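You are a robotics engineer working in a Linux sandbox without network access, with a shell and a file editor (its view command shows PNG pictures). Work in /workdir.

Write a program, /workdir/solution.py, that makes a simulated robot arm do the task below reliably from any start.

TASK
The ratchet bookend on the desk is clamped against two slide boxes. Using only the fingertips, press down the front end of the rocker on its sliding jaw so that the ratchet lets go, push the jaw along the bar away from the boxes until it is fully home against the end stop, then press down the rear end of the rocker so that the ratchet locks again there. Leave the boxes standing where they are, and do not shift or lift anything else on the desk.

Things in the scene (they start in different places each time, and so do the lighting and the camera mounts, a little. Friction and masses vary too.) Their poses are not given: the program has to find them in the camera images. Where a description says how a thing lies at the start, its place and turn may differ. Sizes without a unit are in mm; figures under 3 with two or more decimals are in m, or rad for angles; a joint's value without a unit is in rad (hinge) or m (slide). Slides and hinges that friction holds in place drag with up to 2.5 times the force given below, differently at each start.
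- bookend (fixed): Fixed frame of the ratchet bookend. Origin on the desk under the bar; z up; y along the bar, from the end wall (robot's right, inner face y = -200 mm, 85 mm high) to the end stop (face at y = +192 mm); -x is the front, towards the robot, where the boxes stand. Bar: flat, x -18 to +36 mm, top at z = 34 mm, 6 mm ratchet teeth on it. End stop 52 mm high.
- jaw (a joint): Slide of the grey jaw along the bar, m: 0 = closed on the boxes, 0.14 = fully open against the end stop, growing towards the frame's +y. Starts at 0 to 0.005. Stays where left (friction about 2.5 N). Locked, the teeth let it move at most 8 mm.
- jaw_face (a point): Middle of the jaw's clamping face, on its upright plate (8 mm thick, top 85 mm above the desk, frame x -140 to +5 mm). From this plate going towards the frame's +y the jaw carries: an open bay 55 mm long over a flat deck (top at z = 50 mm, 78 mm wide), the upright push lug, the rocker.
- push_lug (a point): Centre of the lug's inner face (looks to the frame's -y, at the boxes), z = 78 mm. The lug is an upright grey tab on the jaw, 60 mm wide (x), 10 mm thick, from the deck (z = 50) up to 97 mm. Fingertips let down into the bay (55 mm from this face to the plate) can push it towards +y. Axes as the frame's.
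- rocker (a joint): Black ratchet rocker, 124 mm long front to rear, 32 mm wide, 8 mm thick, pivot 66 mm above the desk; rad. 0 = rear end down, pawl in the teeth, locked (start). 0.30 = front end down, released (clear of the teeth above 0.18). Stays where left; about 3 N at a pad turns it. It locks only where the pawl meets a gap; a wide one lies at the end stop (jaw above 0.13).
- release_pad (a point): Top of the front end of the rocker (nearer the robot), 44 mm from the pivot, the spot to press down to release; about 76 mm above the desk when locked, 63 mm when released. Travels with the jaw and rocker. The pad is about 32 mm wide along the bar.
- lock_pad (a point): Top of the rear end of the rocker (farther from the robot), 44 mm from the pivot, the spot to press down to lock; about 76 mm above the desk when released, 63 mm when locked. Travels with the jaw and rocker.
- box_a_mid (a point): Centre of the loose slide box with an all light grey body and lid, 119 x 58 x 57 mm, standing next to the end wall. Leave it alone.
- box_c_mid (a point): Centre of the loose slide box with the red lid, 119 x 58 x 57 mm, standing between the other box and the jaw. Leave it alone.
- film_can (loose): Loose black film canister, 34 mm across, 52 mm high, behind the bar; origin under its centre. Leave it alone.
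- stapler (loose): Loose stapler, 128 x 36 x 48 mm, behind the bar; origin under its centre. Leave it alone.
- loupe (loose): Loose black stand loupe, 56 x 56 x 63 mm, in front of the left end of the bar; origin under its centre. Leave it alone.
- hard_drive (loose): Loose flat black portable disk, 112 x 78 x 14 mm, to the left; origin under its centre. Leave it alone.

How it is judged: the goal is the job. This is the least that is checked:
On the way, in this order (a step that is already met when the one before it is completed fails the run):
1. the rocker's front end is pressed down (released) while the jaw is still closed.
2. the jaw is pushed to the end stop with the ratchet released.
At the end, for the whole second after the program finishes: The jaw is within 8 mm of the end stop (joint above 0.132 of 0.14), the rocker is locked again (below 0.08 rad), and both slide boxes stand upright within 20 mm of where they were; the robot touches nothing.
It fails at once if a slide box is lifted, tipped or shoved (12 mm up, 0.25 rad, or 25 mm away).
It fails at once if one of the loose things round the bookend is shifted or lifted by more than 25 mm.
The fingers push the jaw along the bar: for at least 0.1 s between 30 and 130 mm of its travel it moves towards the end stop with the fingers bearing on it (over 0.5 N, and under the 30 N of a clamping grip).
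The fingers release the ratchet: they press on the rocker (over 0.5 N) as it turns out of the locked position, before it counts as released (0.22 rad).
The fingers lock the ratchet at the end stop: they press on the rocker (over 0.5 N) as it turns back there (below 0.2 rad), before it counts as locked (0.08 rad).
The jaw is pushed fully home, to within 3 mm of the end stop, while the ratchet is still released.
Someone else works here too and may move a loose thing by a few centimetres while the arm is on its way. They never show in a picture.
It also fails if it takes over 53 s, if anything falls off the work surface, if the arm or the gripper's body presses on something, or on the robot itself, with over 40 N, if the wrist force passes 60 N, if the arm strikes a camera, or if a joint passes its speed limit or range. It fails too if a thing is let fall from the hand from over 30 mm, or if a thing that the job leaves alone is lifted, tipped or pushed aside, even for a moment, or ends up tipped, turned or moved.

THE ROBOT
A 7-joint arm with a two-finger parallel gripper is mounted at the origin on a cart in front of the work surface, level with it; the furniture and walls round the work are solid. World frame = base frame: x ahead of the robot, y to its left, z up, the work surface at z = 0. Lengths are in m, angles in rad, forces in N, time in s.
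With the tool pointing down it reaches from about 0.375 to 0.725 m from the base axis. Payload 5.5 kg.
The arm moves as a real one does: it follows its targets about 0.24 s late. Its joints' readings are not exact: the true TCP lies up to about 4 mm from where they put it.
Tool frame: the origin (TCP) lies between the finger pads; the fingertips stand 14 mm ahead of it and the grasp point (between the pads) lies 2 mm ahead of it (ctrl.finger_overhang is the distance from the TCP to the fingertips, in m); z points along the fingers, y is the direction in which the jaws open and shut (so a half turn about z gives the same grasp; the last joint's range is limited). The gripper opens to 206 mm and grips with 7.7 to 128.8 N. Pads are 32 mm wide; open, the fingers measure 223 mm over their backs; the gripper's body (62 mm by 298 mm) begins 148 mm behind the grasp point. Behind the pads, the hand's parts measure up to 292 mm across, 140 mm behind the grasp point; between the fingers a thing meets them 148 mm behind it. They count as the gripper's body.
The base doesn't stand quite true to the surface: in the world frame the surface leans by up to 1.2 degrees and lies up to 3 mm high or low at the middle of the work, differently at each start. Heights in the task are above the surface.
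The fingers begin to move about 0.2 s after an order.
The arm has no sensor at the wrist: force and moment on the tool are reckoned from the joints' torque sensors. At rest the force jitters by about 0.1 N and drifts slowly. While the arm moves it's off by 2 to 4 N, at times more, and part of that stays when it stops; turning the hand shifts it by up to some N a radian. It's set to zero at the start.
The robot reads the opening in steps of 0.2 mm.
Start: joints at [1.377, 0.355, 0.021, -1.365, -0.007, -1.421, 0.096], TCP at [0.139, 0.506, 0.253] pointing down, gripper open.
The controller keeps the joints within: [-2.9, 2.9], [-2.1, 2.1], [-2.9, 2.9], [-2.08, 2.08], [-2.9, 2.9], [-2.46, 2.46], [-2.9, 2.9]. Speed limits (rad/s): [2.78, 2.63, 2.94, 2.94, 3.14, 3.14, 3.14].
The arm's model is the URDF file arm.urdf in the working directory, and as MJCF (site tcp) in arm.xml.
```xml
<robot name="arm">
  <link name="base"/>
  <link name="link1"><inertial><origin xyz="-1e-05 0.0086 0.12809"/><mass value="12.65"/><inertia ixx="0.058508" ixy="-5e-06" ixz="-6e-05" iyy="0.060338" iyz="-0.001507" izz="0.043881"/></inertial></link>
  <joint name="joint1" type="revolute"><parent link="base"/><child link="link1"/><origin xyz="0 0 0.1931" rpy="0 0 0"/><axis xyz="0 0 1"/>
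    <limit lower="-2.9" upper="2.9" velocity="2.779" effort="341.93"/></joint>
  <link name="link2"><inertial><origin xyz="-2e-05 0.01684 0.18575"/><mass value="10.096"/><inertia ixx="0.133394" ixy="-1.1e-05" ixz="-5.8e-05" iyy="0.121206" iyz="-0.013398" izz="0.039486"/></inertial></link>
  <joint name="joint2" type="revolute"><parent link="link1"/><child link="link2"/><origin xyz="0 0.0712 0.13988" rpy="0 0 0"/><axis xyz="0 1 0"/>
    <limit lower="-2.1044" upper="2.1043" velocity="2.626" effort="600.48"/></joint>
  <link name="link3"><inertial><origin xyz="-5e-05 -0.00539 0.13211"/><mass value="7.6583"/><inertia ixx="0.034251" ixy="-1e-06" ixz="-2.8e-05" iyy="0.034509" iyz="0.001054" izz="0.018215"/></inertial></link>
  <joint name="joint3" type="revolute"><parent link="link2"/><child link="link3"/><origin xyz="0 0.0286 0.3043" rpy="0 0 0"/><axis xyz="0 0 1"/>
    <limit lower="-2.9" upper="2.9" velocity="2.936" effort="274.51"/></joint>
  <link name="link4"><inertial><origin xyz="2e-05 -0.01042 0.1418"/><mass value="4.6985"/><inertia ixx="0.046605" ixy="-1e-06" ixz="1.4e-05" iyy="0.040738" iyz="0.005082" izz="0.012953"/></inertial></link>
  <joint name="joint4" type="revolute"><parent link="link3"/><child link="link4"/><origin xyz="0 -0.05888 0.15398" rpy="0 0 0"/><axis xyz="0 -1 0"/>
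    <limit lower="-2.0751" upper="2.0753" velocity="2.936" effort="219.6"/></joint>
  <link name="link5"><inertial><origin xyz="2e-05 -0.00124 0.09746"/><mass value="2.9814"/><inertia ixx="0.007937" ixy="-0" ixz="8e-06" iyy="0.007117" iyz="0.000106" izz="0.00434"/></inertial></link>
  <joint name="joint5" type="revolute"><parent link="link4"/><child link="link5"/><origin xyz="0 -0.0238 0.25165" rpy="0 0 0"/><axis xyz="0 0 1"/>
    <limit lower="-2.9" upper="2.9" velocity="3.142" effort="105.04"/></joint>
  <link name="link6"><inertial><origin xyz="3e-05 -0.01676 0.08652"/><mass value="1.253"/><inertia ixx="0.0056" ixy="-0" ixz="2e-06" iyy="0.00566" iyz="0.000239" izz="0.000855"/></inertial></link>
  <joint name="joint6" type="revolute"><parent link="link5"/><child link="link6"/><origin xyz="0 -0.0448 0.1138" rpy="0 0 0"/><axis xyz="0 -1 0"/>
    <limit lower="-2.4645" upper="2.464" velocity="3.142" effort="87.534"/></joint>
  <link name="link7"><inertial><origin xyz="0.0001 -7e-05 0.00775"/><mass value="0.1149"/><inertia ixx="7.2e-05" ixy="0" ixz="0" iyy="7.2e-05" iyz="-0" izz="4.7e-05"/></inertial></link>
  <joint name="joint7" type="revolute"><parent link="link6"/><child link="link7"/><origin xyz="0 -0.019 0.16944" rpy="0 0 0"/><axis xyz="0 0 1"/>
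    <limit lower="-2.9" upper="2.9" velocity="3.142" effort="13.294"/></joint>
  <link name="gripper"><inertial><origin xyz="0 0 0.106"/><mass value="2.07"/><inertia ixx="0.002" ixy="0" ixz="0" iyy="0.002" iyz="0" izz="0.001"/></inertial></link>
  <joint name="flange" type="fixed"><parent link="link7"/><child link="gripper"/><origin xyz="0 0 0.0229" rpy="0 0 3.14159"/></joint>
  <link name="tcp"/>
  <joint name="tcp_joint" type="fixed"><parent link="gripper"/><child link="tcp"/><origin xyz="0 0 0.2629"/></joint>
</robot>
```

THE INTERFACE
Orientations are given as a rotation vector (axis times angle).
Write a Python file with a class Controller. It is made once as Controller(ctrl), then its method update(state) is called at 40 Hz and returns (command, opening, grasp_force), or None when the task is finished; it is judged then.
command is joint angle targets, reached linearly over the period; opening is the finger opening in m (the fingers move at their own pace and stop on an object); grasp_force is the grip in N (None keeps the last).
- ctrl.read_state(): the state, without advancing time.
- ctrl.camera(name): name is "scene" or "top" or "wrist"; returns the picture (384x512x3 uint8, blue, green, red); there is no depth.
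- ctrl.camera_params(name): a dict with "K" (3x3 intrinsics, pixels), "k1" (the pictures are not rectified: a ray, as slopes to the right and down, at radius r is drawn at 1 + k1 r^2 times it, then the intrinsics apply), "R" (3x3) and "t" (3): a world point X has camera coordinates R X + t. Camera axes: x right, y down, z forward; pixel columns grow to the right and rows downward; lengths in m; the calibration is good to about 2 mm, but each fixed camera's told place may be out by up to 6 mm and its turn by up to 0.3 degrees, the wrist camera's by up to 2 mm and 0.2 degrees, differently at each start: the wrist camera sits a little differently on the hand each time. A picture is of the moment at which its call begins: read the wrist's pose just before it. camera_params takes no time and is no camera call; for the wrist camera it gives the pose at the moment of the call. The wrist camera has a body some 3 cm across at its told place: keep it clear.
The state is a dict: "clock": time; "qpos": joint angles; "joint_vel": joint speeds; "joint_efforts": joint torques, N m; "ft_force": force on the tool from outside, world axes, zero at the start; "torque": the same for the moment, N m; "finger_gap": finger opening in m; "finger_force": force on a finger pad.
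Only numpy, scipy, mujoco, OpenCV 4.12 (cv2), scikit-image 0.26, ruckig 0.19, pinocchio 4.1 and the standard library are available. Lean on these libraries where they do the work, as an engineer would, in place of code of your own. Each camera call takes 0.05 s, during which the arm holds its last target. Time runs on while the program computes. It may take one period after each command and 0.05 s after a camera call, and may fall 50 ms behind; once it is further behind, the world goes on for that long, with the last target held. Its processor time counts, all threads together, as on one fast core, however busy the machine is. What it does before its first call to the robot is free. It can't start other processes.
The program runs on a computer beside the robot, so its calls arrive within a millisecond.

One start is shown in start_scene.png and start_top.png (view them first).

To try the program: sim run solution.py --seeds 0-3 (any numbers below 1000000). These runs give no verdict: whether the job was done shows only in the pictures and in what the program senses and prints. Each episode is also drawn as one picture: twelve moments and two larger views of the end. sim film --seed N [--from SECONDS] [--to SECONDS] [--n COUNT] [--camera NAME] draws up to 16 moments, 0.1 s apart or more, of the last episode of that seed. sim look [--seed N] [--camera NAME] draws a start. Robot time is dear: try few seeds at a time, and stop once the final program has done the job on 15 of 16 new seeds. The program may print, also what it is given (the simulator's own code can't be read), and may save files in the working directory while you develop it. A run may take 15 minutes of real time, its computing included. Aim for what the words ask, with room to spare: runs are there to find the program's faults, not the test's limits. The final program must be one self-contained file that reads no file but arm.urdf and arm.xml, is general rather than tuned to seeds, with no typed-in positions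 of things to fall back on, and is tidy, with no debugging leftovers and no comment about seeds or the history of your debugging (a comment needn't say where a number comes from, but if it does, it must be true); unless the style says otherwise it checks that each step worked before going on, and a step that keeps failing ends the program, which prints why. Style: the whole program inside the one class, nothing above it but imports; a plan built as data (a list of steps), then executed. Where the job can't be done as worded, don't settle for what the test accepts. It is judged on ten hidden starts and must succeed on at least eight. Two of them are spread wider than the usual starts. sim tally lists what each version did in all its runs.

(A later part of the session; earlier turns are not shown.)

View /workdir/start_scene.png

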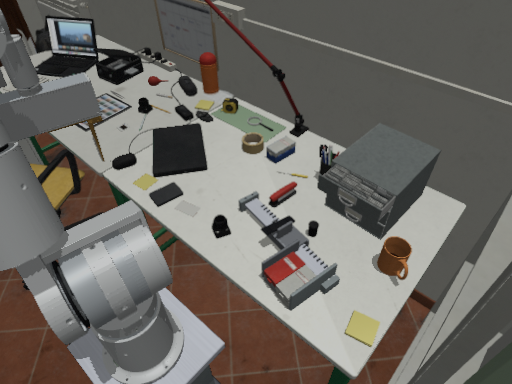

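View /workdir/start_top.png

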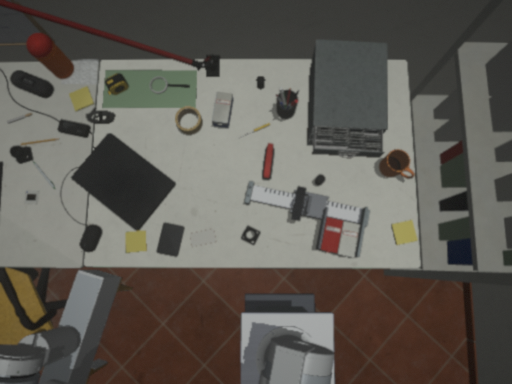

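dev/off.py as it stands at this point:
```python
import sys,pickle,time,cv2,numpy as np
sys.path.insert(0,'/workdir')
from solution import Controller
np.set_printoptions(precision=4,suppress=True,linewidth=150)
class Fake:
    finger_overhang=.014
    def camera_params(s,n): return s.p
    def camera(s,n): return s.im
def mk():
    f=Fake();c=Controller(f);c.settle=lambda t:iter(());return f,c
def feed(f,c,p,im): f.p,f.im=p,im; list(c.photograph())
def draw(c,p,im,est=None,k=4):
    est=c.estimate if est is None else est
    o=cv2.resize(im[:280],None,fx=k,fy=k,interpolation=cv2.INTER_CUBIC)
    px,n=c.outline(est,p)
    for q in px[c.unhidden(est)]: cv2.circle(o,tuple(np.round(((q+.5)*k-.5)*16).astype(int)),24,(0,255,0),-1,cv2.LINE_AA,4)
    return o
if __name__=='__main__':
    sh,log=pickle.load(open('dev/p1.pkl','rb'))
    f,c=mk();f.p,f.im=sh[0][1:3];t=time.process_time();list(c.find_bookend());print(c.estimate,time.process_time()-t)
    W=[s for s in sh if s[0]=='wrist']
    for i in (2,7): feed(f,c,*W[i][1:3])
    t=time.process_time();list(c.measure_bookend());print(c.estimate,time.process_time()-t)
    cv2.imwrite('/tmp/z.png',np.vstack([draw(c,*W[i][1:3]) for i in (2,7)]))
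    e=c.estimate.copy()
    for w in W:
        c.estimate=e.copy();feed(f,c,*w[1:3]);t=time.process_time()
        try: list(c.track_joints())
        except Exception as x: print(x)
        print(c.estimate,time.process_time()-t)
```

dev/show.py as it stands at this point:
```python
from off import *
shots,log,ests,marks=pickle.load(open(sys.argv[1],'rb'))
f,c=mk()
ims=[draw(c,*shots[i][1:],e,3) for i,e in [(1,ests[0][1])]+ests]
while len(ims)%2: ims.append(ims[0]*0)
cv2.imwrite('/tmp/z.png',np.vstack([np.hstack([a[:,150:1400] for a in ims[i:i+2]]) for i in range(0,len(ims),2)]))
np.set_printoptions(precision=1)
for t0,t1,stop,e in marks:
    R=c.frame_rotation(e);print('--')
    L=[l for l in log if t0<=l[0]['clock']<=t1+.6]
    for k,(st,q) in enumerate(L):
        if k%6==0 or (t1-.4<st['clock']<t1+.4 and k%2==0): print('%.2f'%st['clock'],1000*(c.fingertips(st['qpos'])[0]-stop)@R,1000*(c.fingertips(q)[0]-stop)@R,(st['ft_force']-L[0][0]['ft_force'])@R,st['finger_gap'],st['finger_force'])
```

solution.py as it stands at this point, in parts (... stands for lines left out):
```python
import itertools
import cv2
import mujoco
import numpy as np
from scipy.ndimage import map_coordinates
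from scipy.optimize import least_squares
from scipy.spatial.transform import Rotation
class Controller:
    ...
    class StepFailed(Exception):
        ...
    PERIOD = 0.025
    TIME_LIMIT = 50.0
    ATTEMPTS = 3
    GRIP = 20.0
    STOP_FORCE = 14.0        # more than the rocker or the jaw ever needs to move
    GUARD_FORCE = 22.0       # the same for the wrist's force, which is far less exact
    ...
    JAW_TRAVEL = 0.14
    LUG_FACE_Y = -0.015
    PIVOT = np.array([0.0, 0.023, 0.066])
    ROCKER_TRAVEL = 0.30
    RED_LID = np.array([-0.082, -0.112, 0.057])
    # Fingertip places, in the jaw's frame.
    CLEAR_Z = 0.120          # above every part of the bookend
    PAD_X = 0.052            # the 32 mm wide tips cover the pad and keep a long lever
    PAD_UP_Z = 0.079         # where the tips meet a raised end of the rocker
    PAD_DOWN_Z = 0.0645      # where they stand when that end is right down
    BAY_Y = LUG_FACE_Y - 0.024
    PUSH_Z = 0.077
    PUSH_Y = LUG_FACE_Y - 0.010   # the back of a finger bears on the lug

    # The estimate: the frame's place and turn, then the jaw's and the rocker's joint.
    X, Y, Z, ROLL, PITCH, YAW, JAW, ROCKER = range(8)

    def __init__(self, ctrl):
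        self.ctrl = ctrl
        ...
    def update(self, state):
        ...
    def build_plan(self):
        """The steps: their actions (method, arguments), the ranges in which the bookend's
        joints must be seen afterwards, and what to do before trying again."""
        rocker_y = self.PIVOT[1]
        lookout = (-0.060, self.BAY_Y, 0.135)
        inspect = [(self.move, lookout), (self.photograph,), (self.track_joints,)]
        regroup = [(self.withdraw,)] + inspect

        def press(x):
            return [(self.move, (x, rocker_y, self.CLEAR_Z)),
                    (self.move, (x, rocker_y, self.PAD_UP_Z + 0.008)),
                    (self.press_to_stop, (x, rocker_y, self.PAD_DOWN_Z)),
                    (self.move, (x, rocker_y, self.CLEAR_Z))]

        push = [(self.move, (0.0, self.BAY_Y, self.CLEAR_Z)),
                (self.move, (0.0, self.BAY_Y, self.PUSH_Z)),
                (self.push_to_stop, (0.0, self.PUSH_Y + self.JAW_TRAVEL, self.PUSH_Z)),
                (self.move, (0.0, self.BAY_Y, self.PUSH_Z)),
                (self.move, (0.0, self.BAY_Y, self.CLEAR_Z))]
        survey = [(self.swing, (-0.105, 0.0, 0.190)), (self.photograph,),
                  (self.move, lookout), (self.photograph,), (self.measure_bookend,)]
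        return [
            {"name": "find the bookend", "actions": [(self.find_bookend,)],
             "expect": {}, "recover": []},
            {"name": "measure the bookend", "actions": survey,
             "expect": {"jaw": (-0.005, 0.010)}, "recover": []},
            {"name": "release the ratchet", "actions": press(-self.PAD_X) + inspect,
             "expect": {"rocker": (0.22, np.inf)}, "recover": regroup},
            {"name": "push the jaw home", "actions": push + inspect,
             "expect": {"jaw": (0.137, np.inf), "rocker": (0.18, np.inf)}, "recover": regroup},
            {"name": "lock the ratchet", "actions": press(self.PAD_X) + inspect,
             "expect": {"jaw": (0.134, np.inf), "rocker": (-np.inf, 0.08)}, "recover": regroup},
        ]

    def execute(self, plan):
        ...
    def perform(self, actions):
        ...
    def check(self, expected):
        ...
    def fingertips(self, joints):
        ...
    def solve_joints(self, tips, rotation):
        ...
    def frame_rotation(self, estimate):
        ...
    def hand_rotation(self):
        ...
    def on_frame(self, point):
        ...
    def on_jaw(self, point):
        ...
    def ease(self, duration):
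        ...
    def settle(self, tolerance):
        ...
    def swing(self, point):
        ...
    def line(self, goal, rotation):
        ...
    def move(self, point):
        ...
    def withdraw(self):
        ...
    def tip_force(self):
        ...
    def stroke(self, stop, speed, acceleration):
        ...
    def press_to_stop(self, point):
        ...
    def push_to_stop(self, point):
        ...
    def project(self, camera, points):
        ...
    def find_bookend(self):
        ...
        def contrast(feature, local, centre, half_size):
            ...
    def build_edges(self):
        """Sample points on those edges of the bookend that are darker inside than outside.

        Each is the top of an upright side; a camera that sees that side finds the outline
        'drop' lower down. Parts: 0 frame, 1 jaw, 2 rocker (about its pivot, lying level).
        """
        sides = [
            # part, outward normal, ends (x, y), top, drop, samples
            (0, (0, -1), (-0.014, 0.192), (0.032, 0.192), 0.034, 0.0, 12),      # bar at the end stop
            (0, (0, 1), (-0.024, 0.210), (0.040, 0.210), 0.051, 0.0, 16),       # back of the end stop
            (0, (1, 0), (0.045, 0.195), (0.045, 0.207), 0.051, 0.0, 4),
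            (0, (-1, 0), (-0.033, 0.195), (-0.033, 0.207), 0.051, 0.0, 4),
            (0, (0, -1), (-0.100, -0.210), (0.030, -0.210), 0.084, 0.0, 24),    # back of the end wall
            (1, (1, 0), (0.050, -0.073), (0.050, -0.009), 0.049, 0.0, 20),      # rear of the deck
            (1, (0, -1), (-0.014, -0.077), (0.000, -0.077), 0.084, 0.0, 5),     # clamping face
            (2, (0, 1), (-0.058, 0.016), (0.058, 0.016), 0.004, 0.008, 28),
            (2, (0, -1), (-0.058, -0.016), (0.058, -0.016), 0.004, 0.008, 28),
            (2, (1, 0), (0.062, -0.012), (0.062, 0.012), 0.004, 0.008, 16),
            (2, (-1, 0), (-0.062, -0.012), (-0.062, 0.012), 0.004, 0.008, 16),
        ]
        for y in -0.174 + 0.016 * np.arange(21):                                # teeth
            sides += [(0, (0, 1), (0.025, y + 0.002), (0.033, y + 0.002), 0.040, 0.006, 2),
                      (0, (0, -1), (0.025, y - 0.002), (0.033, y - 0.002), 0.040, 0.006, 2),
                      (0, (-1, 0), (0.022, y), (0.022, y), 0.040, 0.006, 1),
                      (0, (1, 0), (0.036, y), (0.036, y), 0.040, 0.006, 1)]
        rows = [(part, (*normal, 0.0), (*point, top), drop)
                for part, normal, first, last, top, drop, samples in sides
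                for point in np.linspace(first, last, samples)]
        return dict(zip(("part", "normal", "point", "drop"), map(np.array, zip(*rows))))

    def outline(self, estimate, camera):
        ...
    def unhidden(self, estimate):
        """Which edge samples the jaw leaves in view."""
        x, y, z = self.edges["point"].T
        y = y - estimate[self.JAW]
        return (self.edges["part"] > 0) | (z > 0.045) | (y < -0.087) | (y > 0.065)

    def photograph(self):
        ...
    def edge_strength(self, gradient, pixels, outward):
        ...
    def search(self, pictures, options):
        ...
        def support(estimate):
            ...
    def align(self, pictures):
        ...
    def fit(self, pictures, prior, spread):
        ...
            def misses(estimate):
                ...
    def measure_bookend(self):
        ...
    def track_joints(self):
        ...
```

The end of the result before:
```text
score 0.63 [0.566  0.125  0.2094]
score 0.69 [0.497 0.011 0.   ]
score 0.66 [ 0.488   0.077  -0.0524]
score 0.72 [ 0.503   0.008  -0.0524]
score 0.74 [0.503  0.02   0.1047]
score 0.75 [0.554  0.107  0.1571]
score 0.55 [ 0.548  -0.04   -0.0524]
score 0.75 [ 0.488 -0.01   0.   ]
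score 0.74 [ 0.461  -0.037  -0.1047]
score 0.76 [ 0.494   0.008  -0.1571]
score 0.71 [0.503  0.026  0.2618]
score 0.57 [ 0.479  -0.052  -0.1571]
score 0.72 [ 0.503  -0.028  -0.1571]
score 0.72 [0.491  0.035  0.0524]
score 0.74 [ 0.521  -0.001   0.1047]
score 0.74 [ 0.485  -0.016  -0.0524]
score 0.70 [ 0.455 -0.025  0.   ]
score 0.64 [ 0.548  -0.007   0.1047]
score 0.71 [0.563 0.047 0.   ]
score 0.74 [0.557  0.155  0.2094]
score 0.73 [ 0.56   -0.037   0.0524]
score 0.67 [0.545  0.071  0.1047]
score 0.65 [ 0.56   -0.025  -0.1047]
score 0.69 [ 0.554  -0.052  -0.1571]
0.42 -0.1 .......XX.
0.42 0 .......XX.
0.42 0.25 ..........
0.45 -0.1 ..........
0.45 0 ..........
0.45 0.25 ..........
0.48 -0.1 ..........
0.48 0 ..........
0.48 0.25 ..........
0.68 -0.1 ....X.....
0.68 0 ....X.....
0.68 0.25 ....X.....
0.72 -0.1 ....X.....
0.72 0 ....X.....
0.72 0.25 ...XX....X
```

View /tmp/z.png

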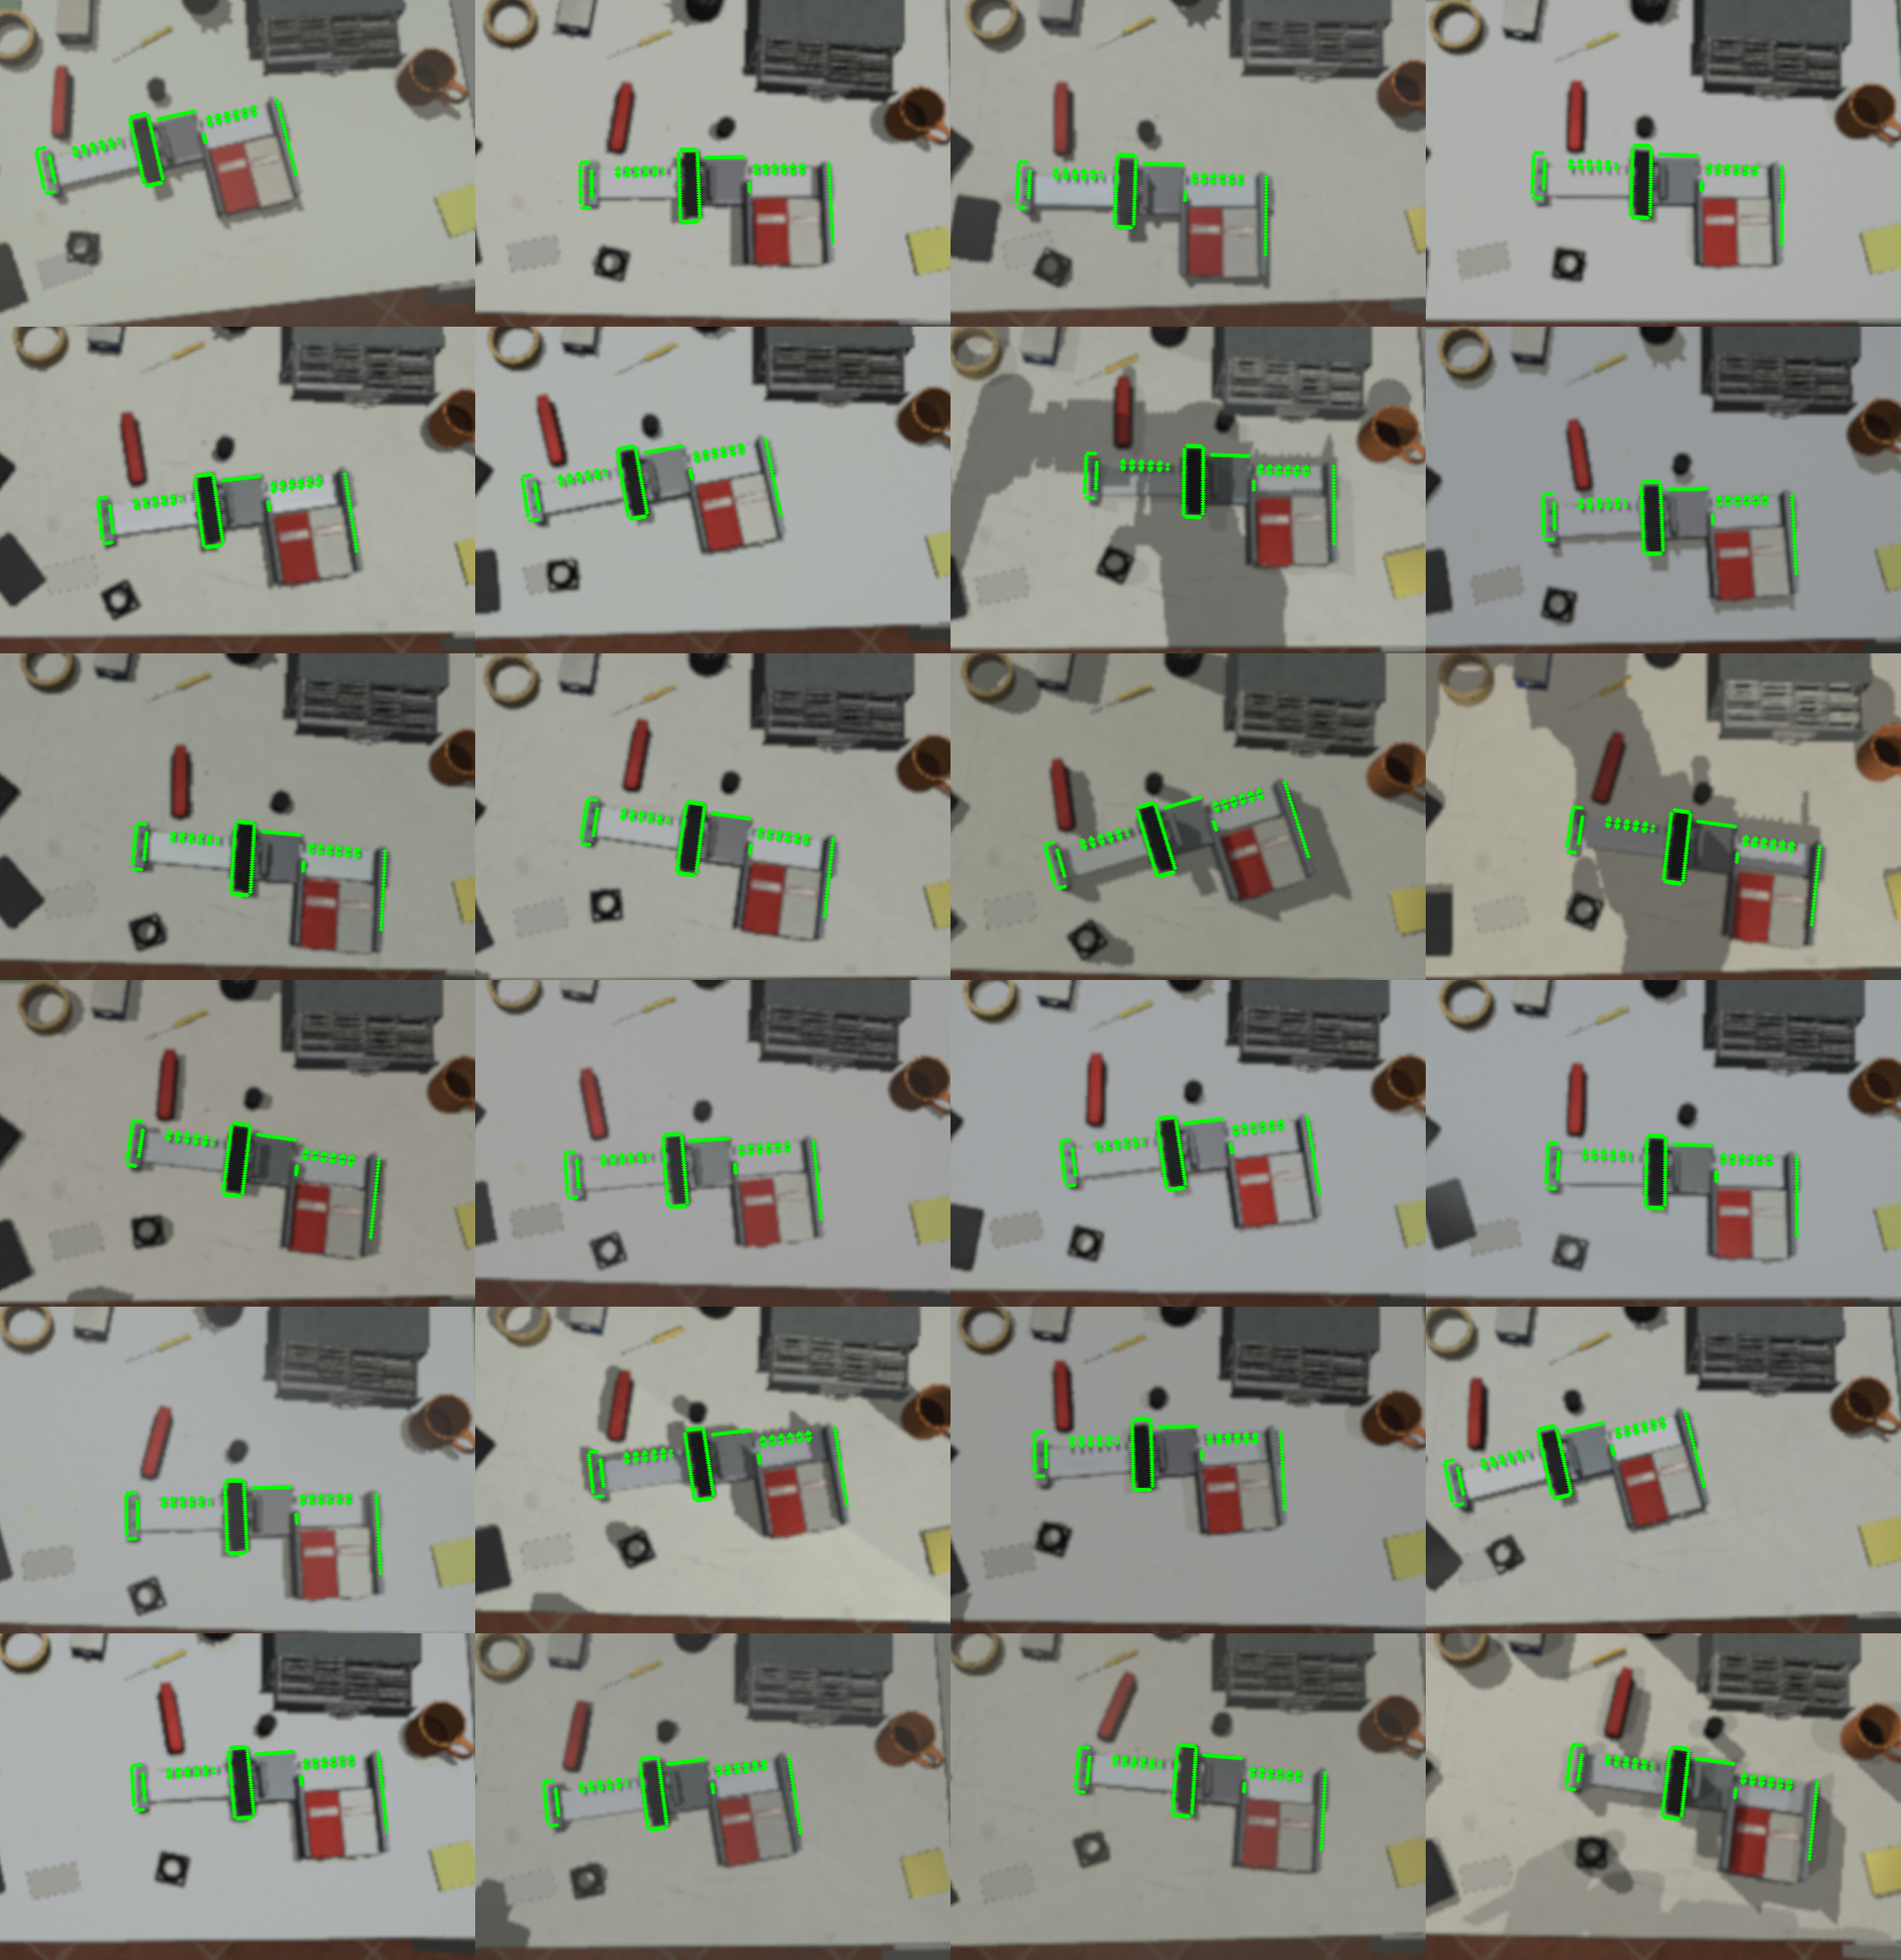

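```bash
cd /workdir; cat > dev/cal.py <<'E'
from off import *
import glob
np.set_printoptions(precision=2)
names=['bar@stop','stopback','stop+x','stop-x','wall','deck','face','rock+y','rock-y','rock+x','rock-x'];cnt=[12,16,4,4,24,20,5,28,28,16,16]
idx=np.cumsum([0]+cnt);print(names,'teeth+y -y -x +x | +y slope, -y slope')
crop=[]
for fn in sorted(glob.glob('dev/log_*.pkl')):
    shots,log,ests,marks=pickle.load(open(fn,'rb'));f,c=mk();f.p,f.im=shots[0][1:];list(c.find_bookend())
    for i in (1,2): feed(f,c,*shots[i][1:])
    list(c.measure_bookend());print(fn,c.estimate*[1e3,1e3,1e3,57,57,57,1e3,1])
    for i,ang in zip(range(1,6),(0,0,.3,.3,0)):
        feed(f,c,*shots[i][1:])
        if i>2: list(c.track_joints())
        e=c.estimate.copy();e[7]=ang;cam,g=c.pictures[-1]
        px,n=c.outline(e,cam);st=np.arange(-3.5,3.6,.1);pr=c.edge_strength(g,px+st[:,None,None]*n,n);r=st[pr.argmax(0)];r[(pr.max(0)<.03)|~c.unhidden(e)]=np.nan
        import warnings;warnings.simplefilter('ignore')
        o=[np.nanmedian(r[a:b]) for a,b in zip(idx,idx[1:])];t=r[idx[-1]:].reshape(-1,6)
        print(i,'%.2f %.1f'%(c.estimate[7],1e3*e[6]),np.array(o),np.array([np.nanmedian(t[:,k]) for k in (0,2,4,5)]),np.array([np.nanmedian(r[idx[k]+21:idx[k]+28])-np.nanmedian(r[idx[k]:idx[k]+7]) for k in (7,8)]))
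        if i in (2,3): crop.append(draw(c,*shots[i][1:],e,6)[55*6:220*6,150*6:230*6])
cv2.imwrite('/tmp/z.png',np.vstack([np.hstack(crop[:4]),np.hstack(crop[4:8])]))
E
python3 dev/cal.py
```

View /tmp/z.png

```text
['bar@stop', 'stopback', 'stop+x', 'stop-x', 'wall', 'deck', 'face', 'rock+y', 'rock-y', 'rock+x', 'rock-x'] teeth+y -y -x +x | +y slope, -y slope
dev/log_520_23.pkl [519.71  22.74  -0.11   0.36   0.4   -8.68   3.27  -0.03]
1 -0.03 3.3 [-0.35 -0.1   0.7   1.15  0.2   0.5   0.1  -0.1   0.3  -0.1  -0.8 ] [-0.4  0.4 -0.2 -0.3] [-0.3  -0.25]
2 -0.03 3.3 [-0.35 -0.35  1.15  0.9  -0.5  -0.8  -0.6  -0.1  -0.7  -0.9  -0.2 ] [-0.1  0.   0.4 -0.1] [-0.9  0.7]
3 0.39 3.3 [-0.3  -0.35  1.55  1.4  -0.25 -0.4   0.1  -0.55 -0.3   0.5  -2.  ] [-0.2  0.1  0.9  0. ] [ 0.3 -0.1]
4 0.39 140.0 [  nan  0.2   1.15  0.25   nan -0.2  -0.3  -0.75 -0.45  0.1  -1.7 ] [-0.3   0.   -0.05  0.3 ] [ 0.3 -0.1]
5 -0.05 139.8 [ nan  0.3  0.8  0.9  nan -0.2 -0.5 -0.3 -0.8 -1.  -0.9] [-0.1  0.   0.1 -0.1] [-0.3  0. ]
dev/log_524_-63.pkl [523.13 -62.78   1.28   1.2    1.01  10.33   1.5   -0.04]
1 -0.04 1.5 [-0.5  -0.4   0.75  1.35  0.05 -0.05  0.3  -0.1  -0.1  -0.95 -0.4 ] [-0.45  0.3   0.4  -0.3 ] [-0.2  0.1]
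2 -0.04 1.5 [-0.5  -0.25  1.15  0.6  -0.3   0.15  0.1  -0.25 -0.5  -0.55 -0.7 ] [ 0.   0.   0.9 -0.4] [-0.3  0.3]
3 0.38 1.5 [-0.45 -0.5   0.7   1.4  -0.25  0.2   0.3  -0.5  -0.4   0.3  -1.7 ] [ 0.   0.   0.7 -0.4] [0.2 0. ]
4 0.38 139.8 [  nan  0.25  1.3   1.1    nan  0.2  -0.7  -0.8  -0.45 -0.5  -1.85] [-0.25 -0.1   0.15  0.  ] [0.1 0.1]
5 -0.06 139.7 [  nan  0.35  1.05  1.     nan -0.6  -0.3  -0.65 -0.4  -1.3  -0.8 ] [-0.05 -0.1   0.15  0.  ] [-0.4  0.1]
dev/log_561_-5.pkl [561.14  -5.36  -5.65   1.5    0.32 -19.23   5.05  -0.04]
1 -0.04 5.0 [-0.6  -0.25  0.95  1.15  0.15  0.1   0.1  -0.05  0.1  -0.45 -1.05] [-0.4  0.2  0.  -0.3] [-0.4  0.2]
2 -0.04 5.0 [-0.75 -0.3   1.05  1.2  -0.55 -0.25  0.1  -0.3  -0.5  -1.05 -0.4 ] [ 0.2 -0.1  0.6 -0.7] [-0.2  0.3]
3 0.38 5.0 [-0.6  -0.45  1.5   1.45 -0.1   0.1   0.4  -0.65 -0.5   0.2  -1.7 ] [-0.3  0.   0.7 -0.1] [0.5 0. ]
4 0.39 139.9 [  nan  0.2   1.3   0.9    nan  0.15 -0.4  -0.8  -0.6   1.4  -2.1 ] [-0.25 -0.5   0.15  0.  ] [ 0.4 -0.1]
5 0.01 139.6 [  nan  0.4   0.8   0.7    nan -0.4  -0.2  -0.65 -0.3   2.35 -1.  ] [-0.2  -0.5   0.05  0.2 ] [-0.5 -0.7]
dev/log_583_155.pkl [582.13 155.08  -3.01   0.88   1.1   21.99   1.27  -0.03]
1 -0.03 1.3 [-0.55 -0.2   0.85  1.75  0.    0.1   0.6   0.05 -0.1  -0.7  -1.05] [-0.15  0.6   0.1  -0.3 ] [0.2 0.6]
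2 -0.03 1.3 [-0.65 -0.25  0.85  0.95 -0.3  -0.2   0.   -0.45 -0.4  -0.5  -0.4 ] [ 0.2  0.1  0.8 -0.4] [-0.1  0.1]
3 0.37 1.1 [-0.6  -0.25  0.75  1.3  -0.2   0.2   0.1  -0.45 -0.6   0.4  -1.8 ] [-0.1  0.2  0.9  0. ] [ 0.2 -0.1]
4 0.39 140.0 [  nan  0.1   1.3   0.     nan  0.    0.   -0.85 -0.6   0.2  -2.  ] [0.15 0.4  0.25 0.15] [0.6 0. ]
5 -0.01 139.8 [  nan  0.25  0.6   0.9    nan -0.5   0.4  -0.6  -0.7  -0.3  -0.9 ] [0.15 0.25 0.15 0.2 ] [0.4 0.2]
```

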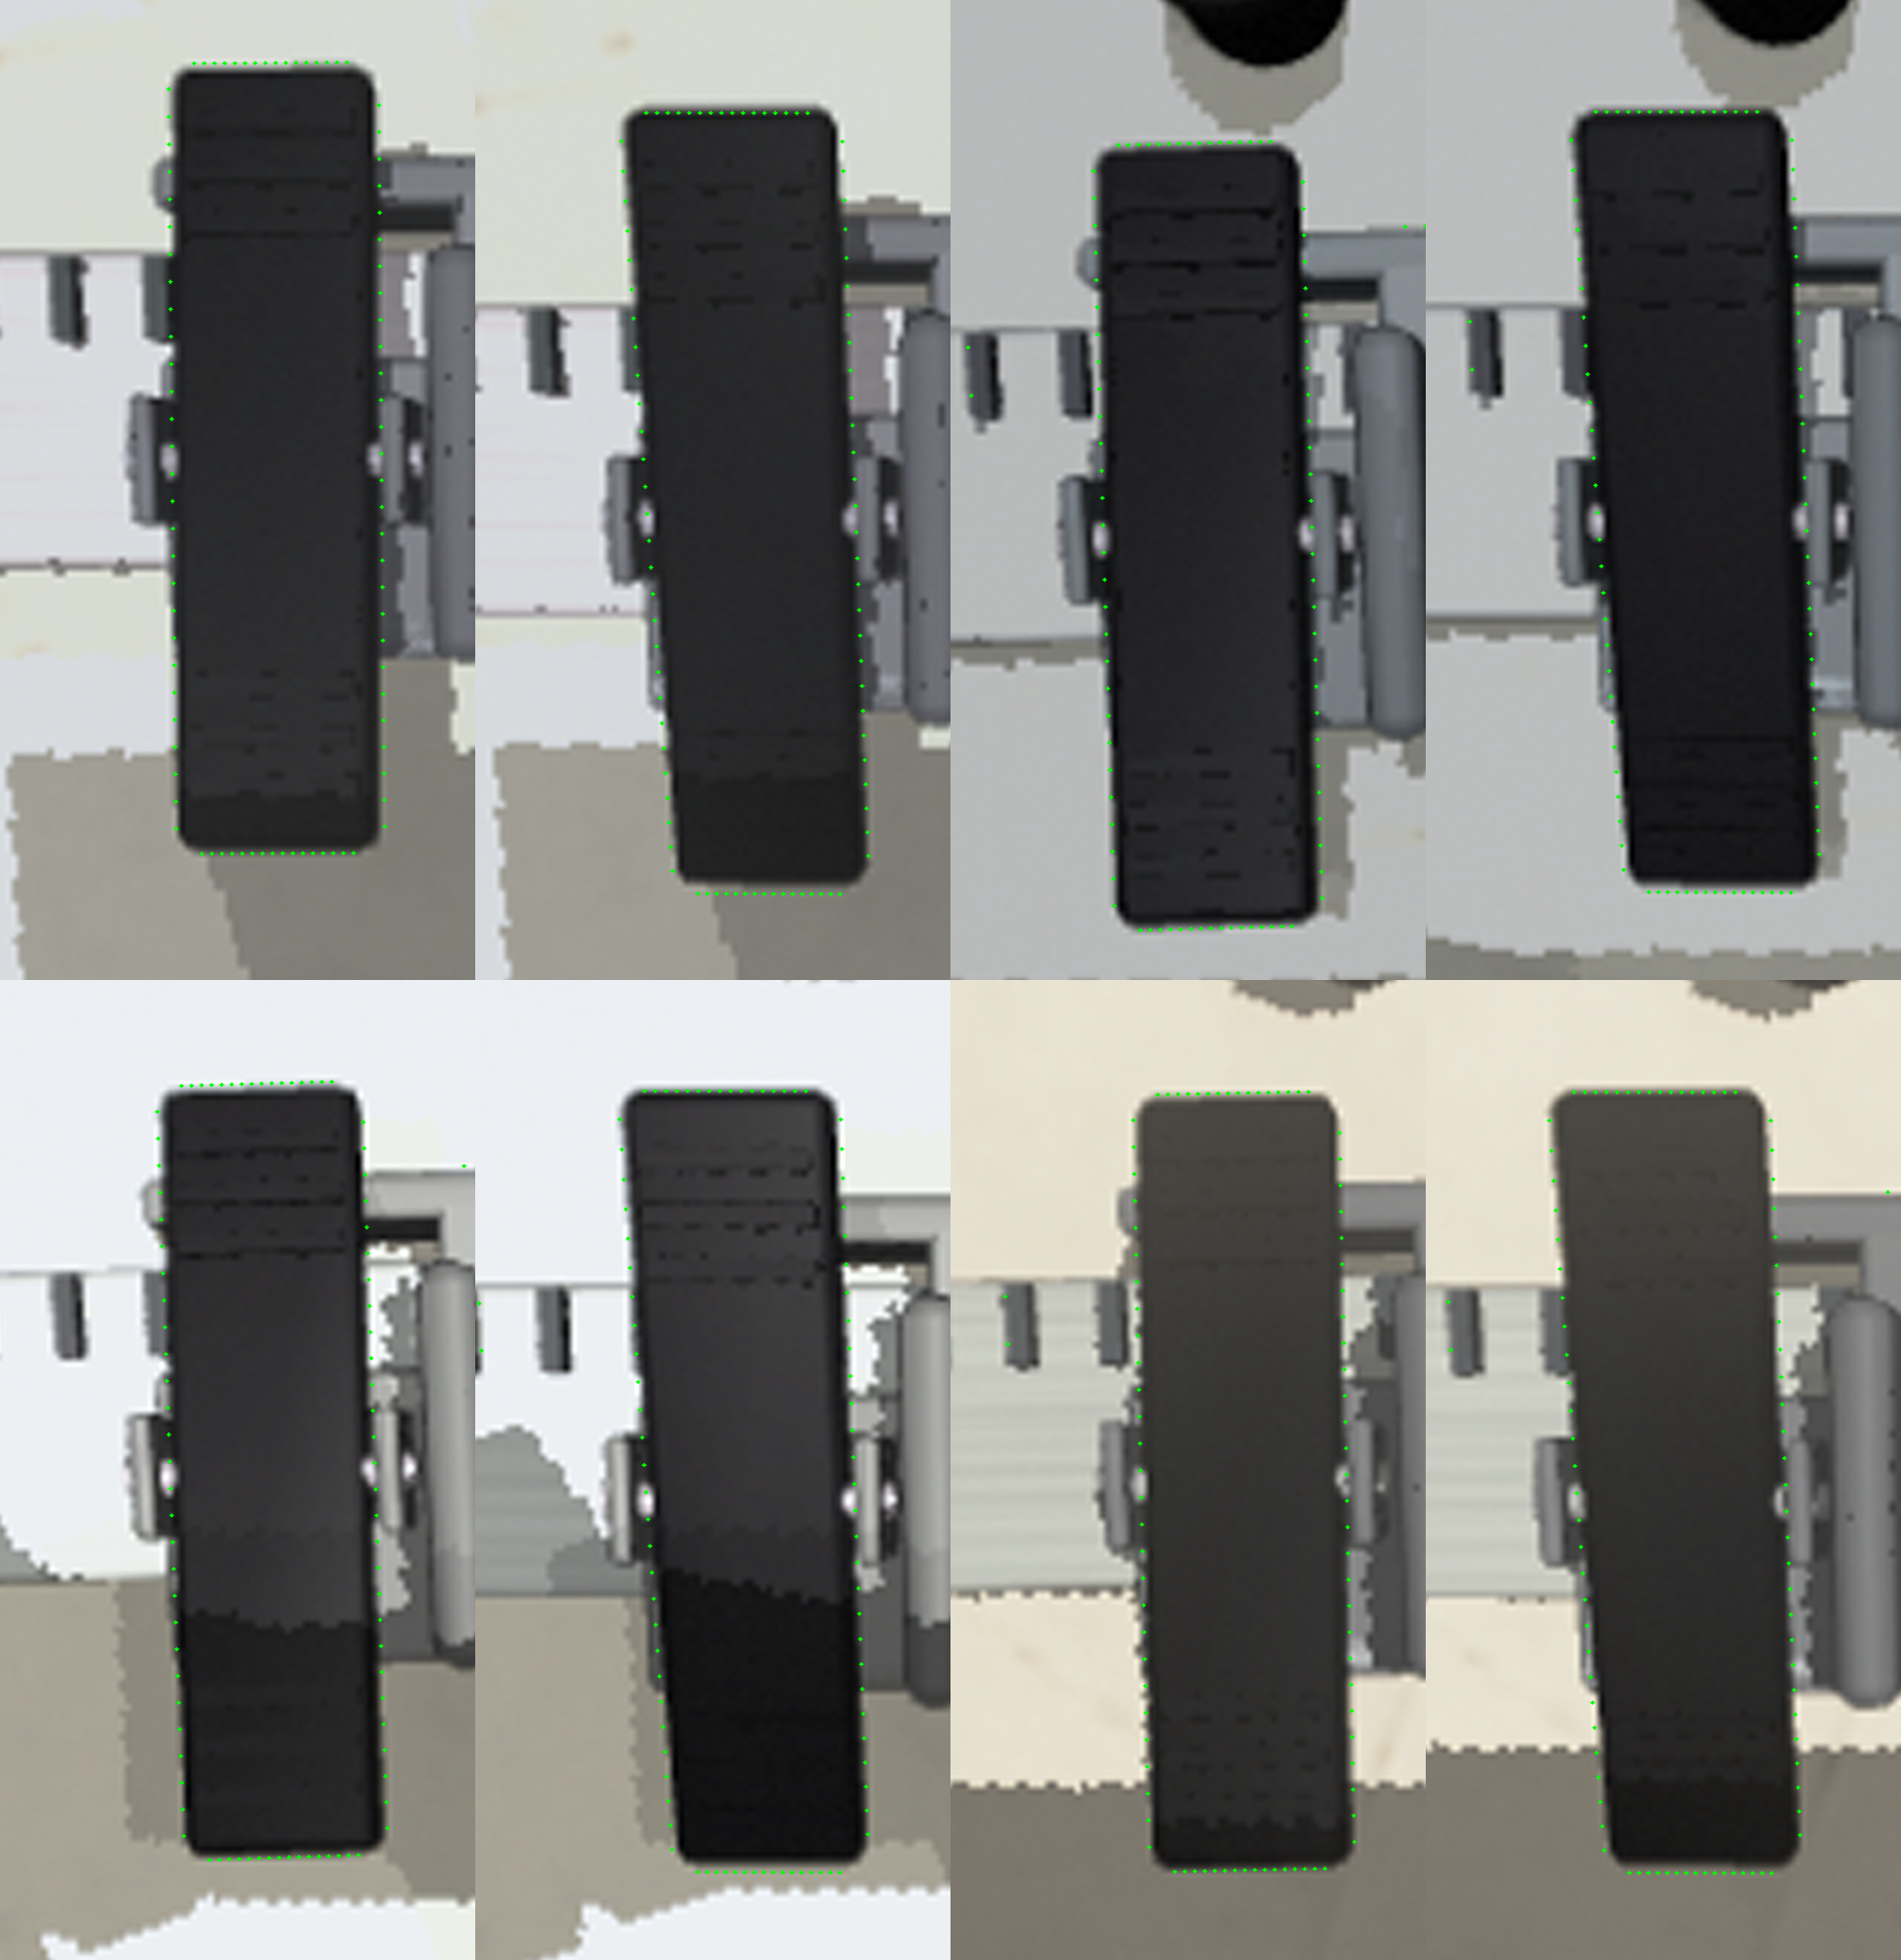

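```bash
cd /workdir; python3 - <<'E'
s=open('solution.py').read()
def rep(a,b):
    global s
    assert a in s,a
    s=s.replace(a,b)
a=s.index("            (2, (0, 1), (-0.058");b=s.index("        ]\n        for y in")
s=s[:a]+'''            (2, (0, 1), (-0.058, 0.0157), (0.058, 0.0157), 0.001, 0.002, 28),   # rocker, edges rounded
            (2, (0, -1), (-0.058, -0.0157), (0.058, -0.0157), 0.001, 0.002, 28),
            (2, (1, 0), (0.0615, -0.012), (0.0615, 0.012), 0.001, 0.002, 16),
            (2, (-1, 0), (-0.0615, -0.012), (-0.0615, 0.012), 0.001, 0.002, 16),
'''+s[b:]
rep("(0.045, 0.195), (0.045, 0.207)","(0.046, 0.195), (0.046, 0.207)")
rep("(-0.033, 0.195), (-0.033, 0.207)","(-0.034, 0.195), (-0.034, 0.207)")
rep("LUG_FACE_Y - 0.010 ","LUG_FACE_Y - 0.008 ")
rep("(-0.060, self.BAY_Y, 0.135)","(-0.050, self.BAY_Y, 0.135)")
rep("        x, y, z = self.edges[\"point\"].T\n        y = y - estimate[self.JAW]","        _, y, z = self.edges[\"point\"].T\n        y = y - estimate[self.JAW]")
open('solution.py','w').write(s)
E
python3 dev/cal.py | cut -c1-130
cat > dev/stress.py <<'E'
from off import *
import glob
rng=np.random.default_rng(0)
for fn in sorted(glob.glob('dev/log_*.pkl')):
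    shots,log,ests,marks=pickle.load(open(fn,'rb'));f,c=mk();f.p,f.im=shots[0][1:];list(c.find_bookend());e0=c.estimate.copy()
    for i in (1,2): feed(f,c,*shots[i][1:])
    list(c.measure_bookend());ref=c.estimate.copy();E=[]
    for k in range(3):
        c.estimate=e0.copy();c.estimate[[0,1,5]]+=rng.choice([-1,1],3)*[.012,.012,.05]
        try: list(c.measure_bookend())
        except c.StepFailed as x: print(x)
        E.append(np.abs(c.estimate-ref))
    out=[]
    for i in range(2,len(shots)):
        c.estimate=ref.copy();c.estimate[6:]=.07,.15;feed(f,c,*shots[i][1:]);list(c.track_joints());out.append('%.1f/%.2f'%(1e3*c.estimate[6],c.estimate[7]))
    print(fn,'coarse err',np.round((e0-ref)[[0,1,5]]*[1e3,1e3,57],1),'spread',np.round(np.max(E,0)[[0,1,2,5]]*[1e3,1e3,1e3,57],1),*out)
E
python3 dev/stress.py
```

```text
['bar@stop', 'stopback', 'stop+x', 'stop-x', 'wall', 'deck', 'face', 'rock+y', 'rock-y', 'rock+x', 'rock-x'] teeth+y -y -x +x | +y
dev/log_520_23.pkl [519.72  22.82   0.18   0.17   0.21  -8.76   3.08   0.04]
1 0.04 3.1 [-0.35 -0.1  -0.25  0.3   0.05  0.6   0.1   0.3   0.7   1.7  -0.3 ] [-0.5  0.4 -0.3 -0.2] [-0.3  -0.35]
2 0.04 3.1 [-0.35 -0.25  0.05  0.05 -0.65 -0.7  -0.4   0.7   0.15  0.9   0.2 ] [0.  0.  0.3 0.1] [-0.7  0.6]
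3 0.32 2.9 [-0.35 -0.3   0.5   0.45 -0.4  -0.4   0.    0.5   0.4   1.2  -0.5 ] [-0.35  0.1   0.9   0.  ] [0.4 0.2]
4 0.32 140.1 [  nan  0.1  -0.3  -0.65   nan -0.5  -0.5   0.2   0.25  0.4  -0.2 ] [-0.2  -0.1   0.05  0.2 ] [0.2 0. ]
5 0.02 139.8 [  nan  0.05 -0.4  -0.2    nan -0.3  -0.6   0.55  0.    0.4  -0.4 ] [ 0.  -0.1  0.1  0. ] [0.6 0. ]
dev/log_524_-63.pkl [523.16 -62.72   1.57   1.04   0.76  10.28   1.29   0.04]
1 0.04 1.3 [-0.45 -0.5   0.15  0.45  0.    0.    0.3   0.4   0.3   0.8   0.1 ] [-0.35  0.4   0.3  -0.2 ] [ 0.  -0.1]
2 0.04 1.3 [-0.5  -0.2   0.15 -0.45 -0.5   0.3   0.1   0.7   0.25  1.2  -0.25] [-0.1  0.1  0.9 -0.3] [-0.4  0.2]
3 0.31 1.3 [-0.45 -0.45 -0.3   0.4  -0.4   0.2   0.3   0.4   0.35  1.   -0.25] [-0.05  0.1   0.8  -0.4 ] [0.2 0.4]
4 0.32 139.9 [  nan  0.05  0.05  0.     nan  0.   -1.1   0.1   0.25  0.   -0.5 ] [-0.1  -0.3   0.25 -0.1 ] [0.3 0.1]
5 0.01 139.7 [  nan  0.15 -0.05 -0.2    nan -0.6  -0.5   0.2   0.3   0.2  -0.4 ] [-0.05 -0.1   0.15  0.1 ] [-0.6  0.3]
dev/log_561_-5.pkl [561.14  -5.31  -5.37   1.35   0.15 -19.27   4.89   0.04]
1 0.04 4.9 [-0.55 -0.25  0.05  0.15  0.    0.2   0.1   0.45  0.5   1.25 -0.5 ] [-0.5  0.3 -0.1 -0.2] [-0.2   0.15]
2 0.04 4.9 [-0.75 -0.35  0.05  0.25 -0.65 -0.15  0.2   0.55  0.2   0.65  0.05] [ 0.1  0.   0.6 -0.5] [-0.4  0.3]
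3 0.31 4.8 [-0.55 -0.45  0.4   0.6  -0.35  0.    0.4   0.45  0.3   0.8  -0.2 ] [-0.3  0.   0.8 -0.2] [0.3 0.1]
4 0.33 139.9 [  nan  0.05  0.3  -0.2    nan  0.15 -0.5   0.2   0.15  2.1  -0.7 ] [-0.2  -3.    0.25  0.  ] [0.6 0.1]
5 -0.00 139.8 [ nan  0.2 -0.2 -0.5  nan -0.4 -0.3  0.2  0.4  2.5 -0.6] [-0.2  -0.6   0.05  0.2 ] [-0.6 -0.5]
dev/log_583_155.pkl [582.12 155.09  -2.82   0.79   0.91  21.96   1.17   0.05]
1 0.05 1.2 [-0.55 -0.25 -0.05  0.75 -0.1   0.2   0.6   0.55  0.3   1.1  -0.5 ] [-0.15  0.5   0.   -0.2 ] [0.4  0.45]
2 0.05 1.2 [-0.7  -0.25 -0.05 -0.1  -0.35 -0.05  0.    0.5   0.3   1.3   0.  ] [ 0.1  0.1  0.8 -0.3] [-0.1  0.1]
3 0.31 1.1 [-0.45 -0.25 -0.1   0.2  -0.4   0.2   0.2   0.35  0.4   1.1  -0.4 ] [-0.2  0.2  0.8  0. ] [0.2 0. ]
4 0.32 140.0 [  nan -0.1  -0.1  -0.8    nan -0.2  -0.1   0.15  0.2   0.6  -0.4 ] [0.25 0.25 0.4  0.1 ] [0.4 0. ]
5 0.04 140.0 [  nan  0.   -0.6  -0.2    nan -0.6   0.1   0.25  0.2   1.1  -0.4 ] [0.3  0.15 0.1  0.3 ] [0.4 0.2]
dev/log_520_23.pkl coarse err [-7.7  3.2 -0.2] spread [0. 0. 0. 0.] 3.1/0.04 2.9/0.32 140.1/0.32 140.0/0.02
dev/log_524_-63.pkl coarse err [ 3.8 -4.3 -1.3] spread [0. 0. 0. 0.] 1.2/0.04 1.3/0.31 139.9/0.32 139.8/0.01
dev/log_561_-5.pkl coarse err [-4.1  1.3 -1.6] spread [0. 0. 0. 0.] 4.8/0.03 4.8/0.31 139.9/0.33 139.9/-0.00
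dev/log_583_155.pkl coarse err [-4.1  5.9 -1.1] spread [0. 0. 0. 0.] 1.1/0.05 1.1/0.31 140.0/0.32 140.1/0.04
```

```bash
cd /workdir; sed -i 's/0\.0157/0.016/g; s/(0.0615, -0.012), (0.0615, 0.012)/(0.0625, -0.012), (0.0625, 0.012)/' solution.py; python3 dev/stress.py; cat solution.py dev/wrap.txt > dev/t.py; sim run dev/t.py --seeds 110,111,116,123
```

```text
dev/log_520_23.pkl coarse err [-7.7  3.2 -0.2] spread [0. 0. 0. 0.] 3.2/-0.00 2.9/0.32 140.1/0.31 140.0/-0.02
dev/log_524_-63.pkl coarse err [ 3.8 -4.2 -1.3] spread [0. 0. 0. 0.] 1.3/-0.00 1.3/0.31 139.8/0.33 139.8/-0.03
dev/log_561_-5.pkl coarse err [-4.1  1.3 -1.7] spread [0. 0. 0. 0.] 4.9/-0.01 4.8/0.31 139.9/0.32 139.8/-0.02
dev/log_583_155.pkl coarse err [-4.2  5.9 -1.1] spread [0. 0. 0. 0.] 1.1/0.01 1.1/0.31 140.0/0.33 140.1/0.01
seed 110: ran (31.35 s, 1.43 s of it while the program computed)
  peaks (forces smoothed over 0.04 s; joint_speed as a share of its limit): {'wrist_N': 20.56, 'joint_speed': 0.37}
  printed:
      0.5 s  find the bookend: done (jaw 2.0 mm, rocker 0.00 rad)
      5.9 s  measure the bookend: done (jaw 4.2 mm, rocker 0.00 rad)
       beyond 1.0
     12.8 s  release the ratchet: done (jaw 4.2 mm, rocker 0.32 rad)
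       beyond 0.1
     22.6 s  push the jaw home: done (jaw 140.2 mm, rocker 0.34 rad)
       beyond 1.7
     30.1 s  lock the ratchet: done (jaw 140.2 mm, rocker -0.01 rad)
       est [ 0.5421  0.0209 -0.      0.0016 -0.0155  0.332   0.1402 -0.0069]
seed 111: ran (31.13 s, 1.51 s of it while the program computed)
  peaks (forces smoothed over 0.04 s; joint_speed as a share of its limit): {'wrist_N': 20.53, 'joint_speed': 0.37}
  printed:
      0.6 s  find the bookend: done (jaw 2.0 mm, rocker 0.00 rad)
      6.0 s  measure the bookend: done (jaw 3.2 mm, rocker 0.01 rad)
       beyond -0.7
     12.6 s  release the ratchet: done (jaw 3.2 mm, rocker 0.30 rad)
       beyond 0.2
     22.6 s  push the jaw home: done (jaw 140.2 mm, rocker 0.32 rad)
       beyond 0.7
     29.8 s  lock the ratchet: done (jaw 140.1 mm, rocker 0.01 rad)
       est [ 0.5111 -0.0358  0.0024 -0.0064 -0.0073 -0.1451  0.1401  0.0141]
seed 116: ran (29.85 s, 1.27 s of it while the program computed)
  peaks (forces smoothed over 0.04 s; joint_speed as a share of its limit): {'wrist_N': 21.37, 'joint_speed': 0.37}
  printed:
      0.5 s  find the bookend: done (jaw 2.0 mm, rocker 0.00 rad)
      5.8 s  measure the bookend: done (jaw 3.0 mm, rocker -0.01 rad)
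       beyond -1.0
     12.2 s  release the ratchet: done (jaw 2.8 mm, rocker 0.31 rad)
       beyond -0.9
     21.6 s  push the jaw home: done (jaw 140.0 mm, rocker 0.34 rad)
       beyond 0.2
     28.6 s  lock the ratchet: done (jaw 139.9 mm, rocker -0.00 rad)
       est [ 0.497  -0.0484  0.0005  0.0024 -0.0058  0.061   0.1399 -0.0043]
seed 123: ran (31.74 s, 1.44 s of it while the program computed)
  peaks (forces smoothed over 0.04 s; joint_speed as a share of its limit): {'wrist_N': 19.89, 'joint_speed': 0.37}
  printed:
      0.6 s  find the bookend: done (jaw 2.0 mm, rocker 0.00 rad)
      6.0 s  measure the bookend: done (jaw 5.1 mm, rocker -0.00 rad)
       beyond 1.0
     13.0 s  release the ratchet: done (jaw 5.1 mm, rocker 0.34 rad)
       beyond -0.1
     23.1 s  push the jaw home: done (jaw 140.1 mm, rocker 0.33 rad)
       beyond 1.3
     30.4 s  lock the ratchet: done (jaw 140.0 mm, rocker -0.01 rad)
       est [ 0.5665 -0.0592  0.001   0.0092  0.0172 -0.1167  0.14   -0.0085]
seed 110 drawn, picture: /workdir/pics/film_10_110.png
seed 111 drawn, picture: /workdir/pics/film_10_111.png
seed 116 drawn, picture: /workdir/pics/film_10_116.png
seed 123 drawn, picture: /workdir/pics/film_10_123.png
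4 run
```

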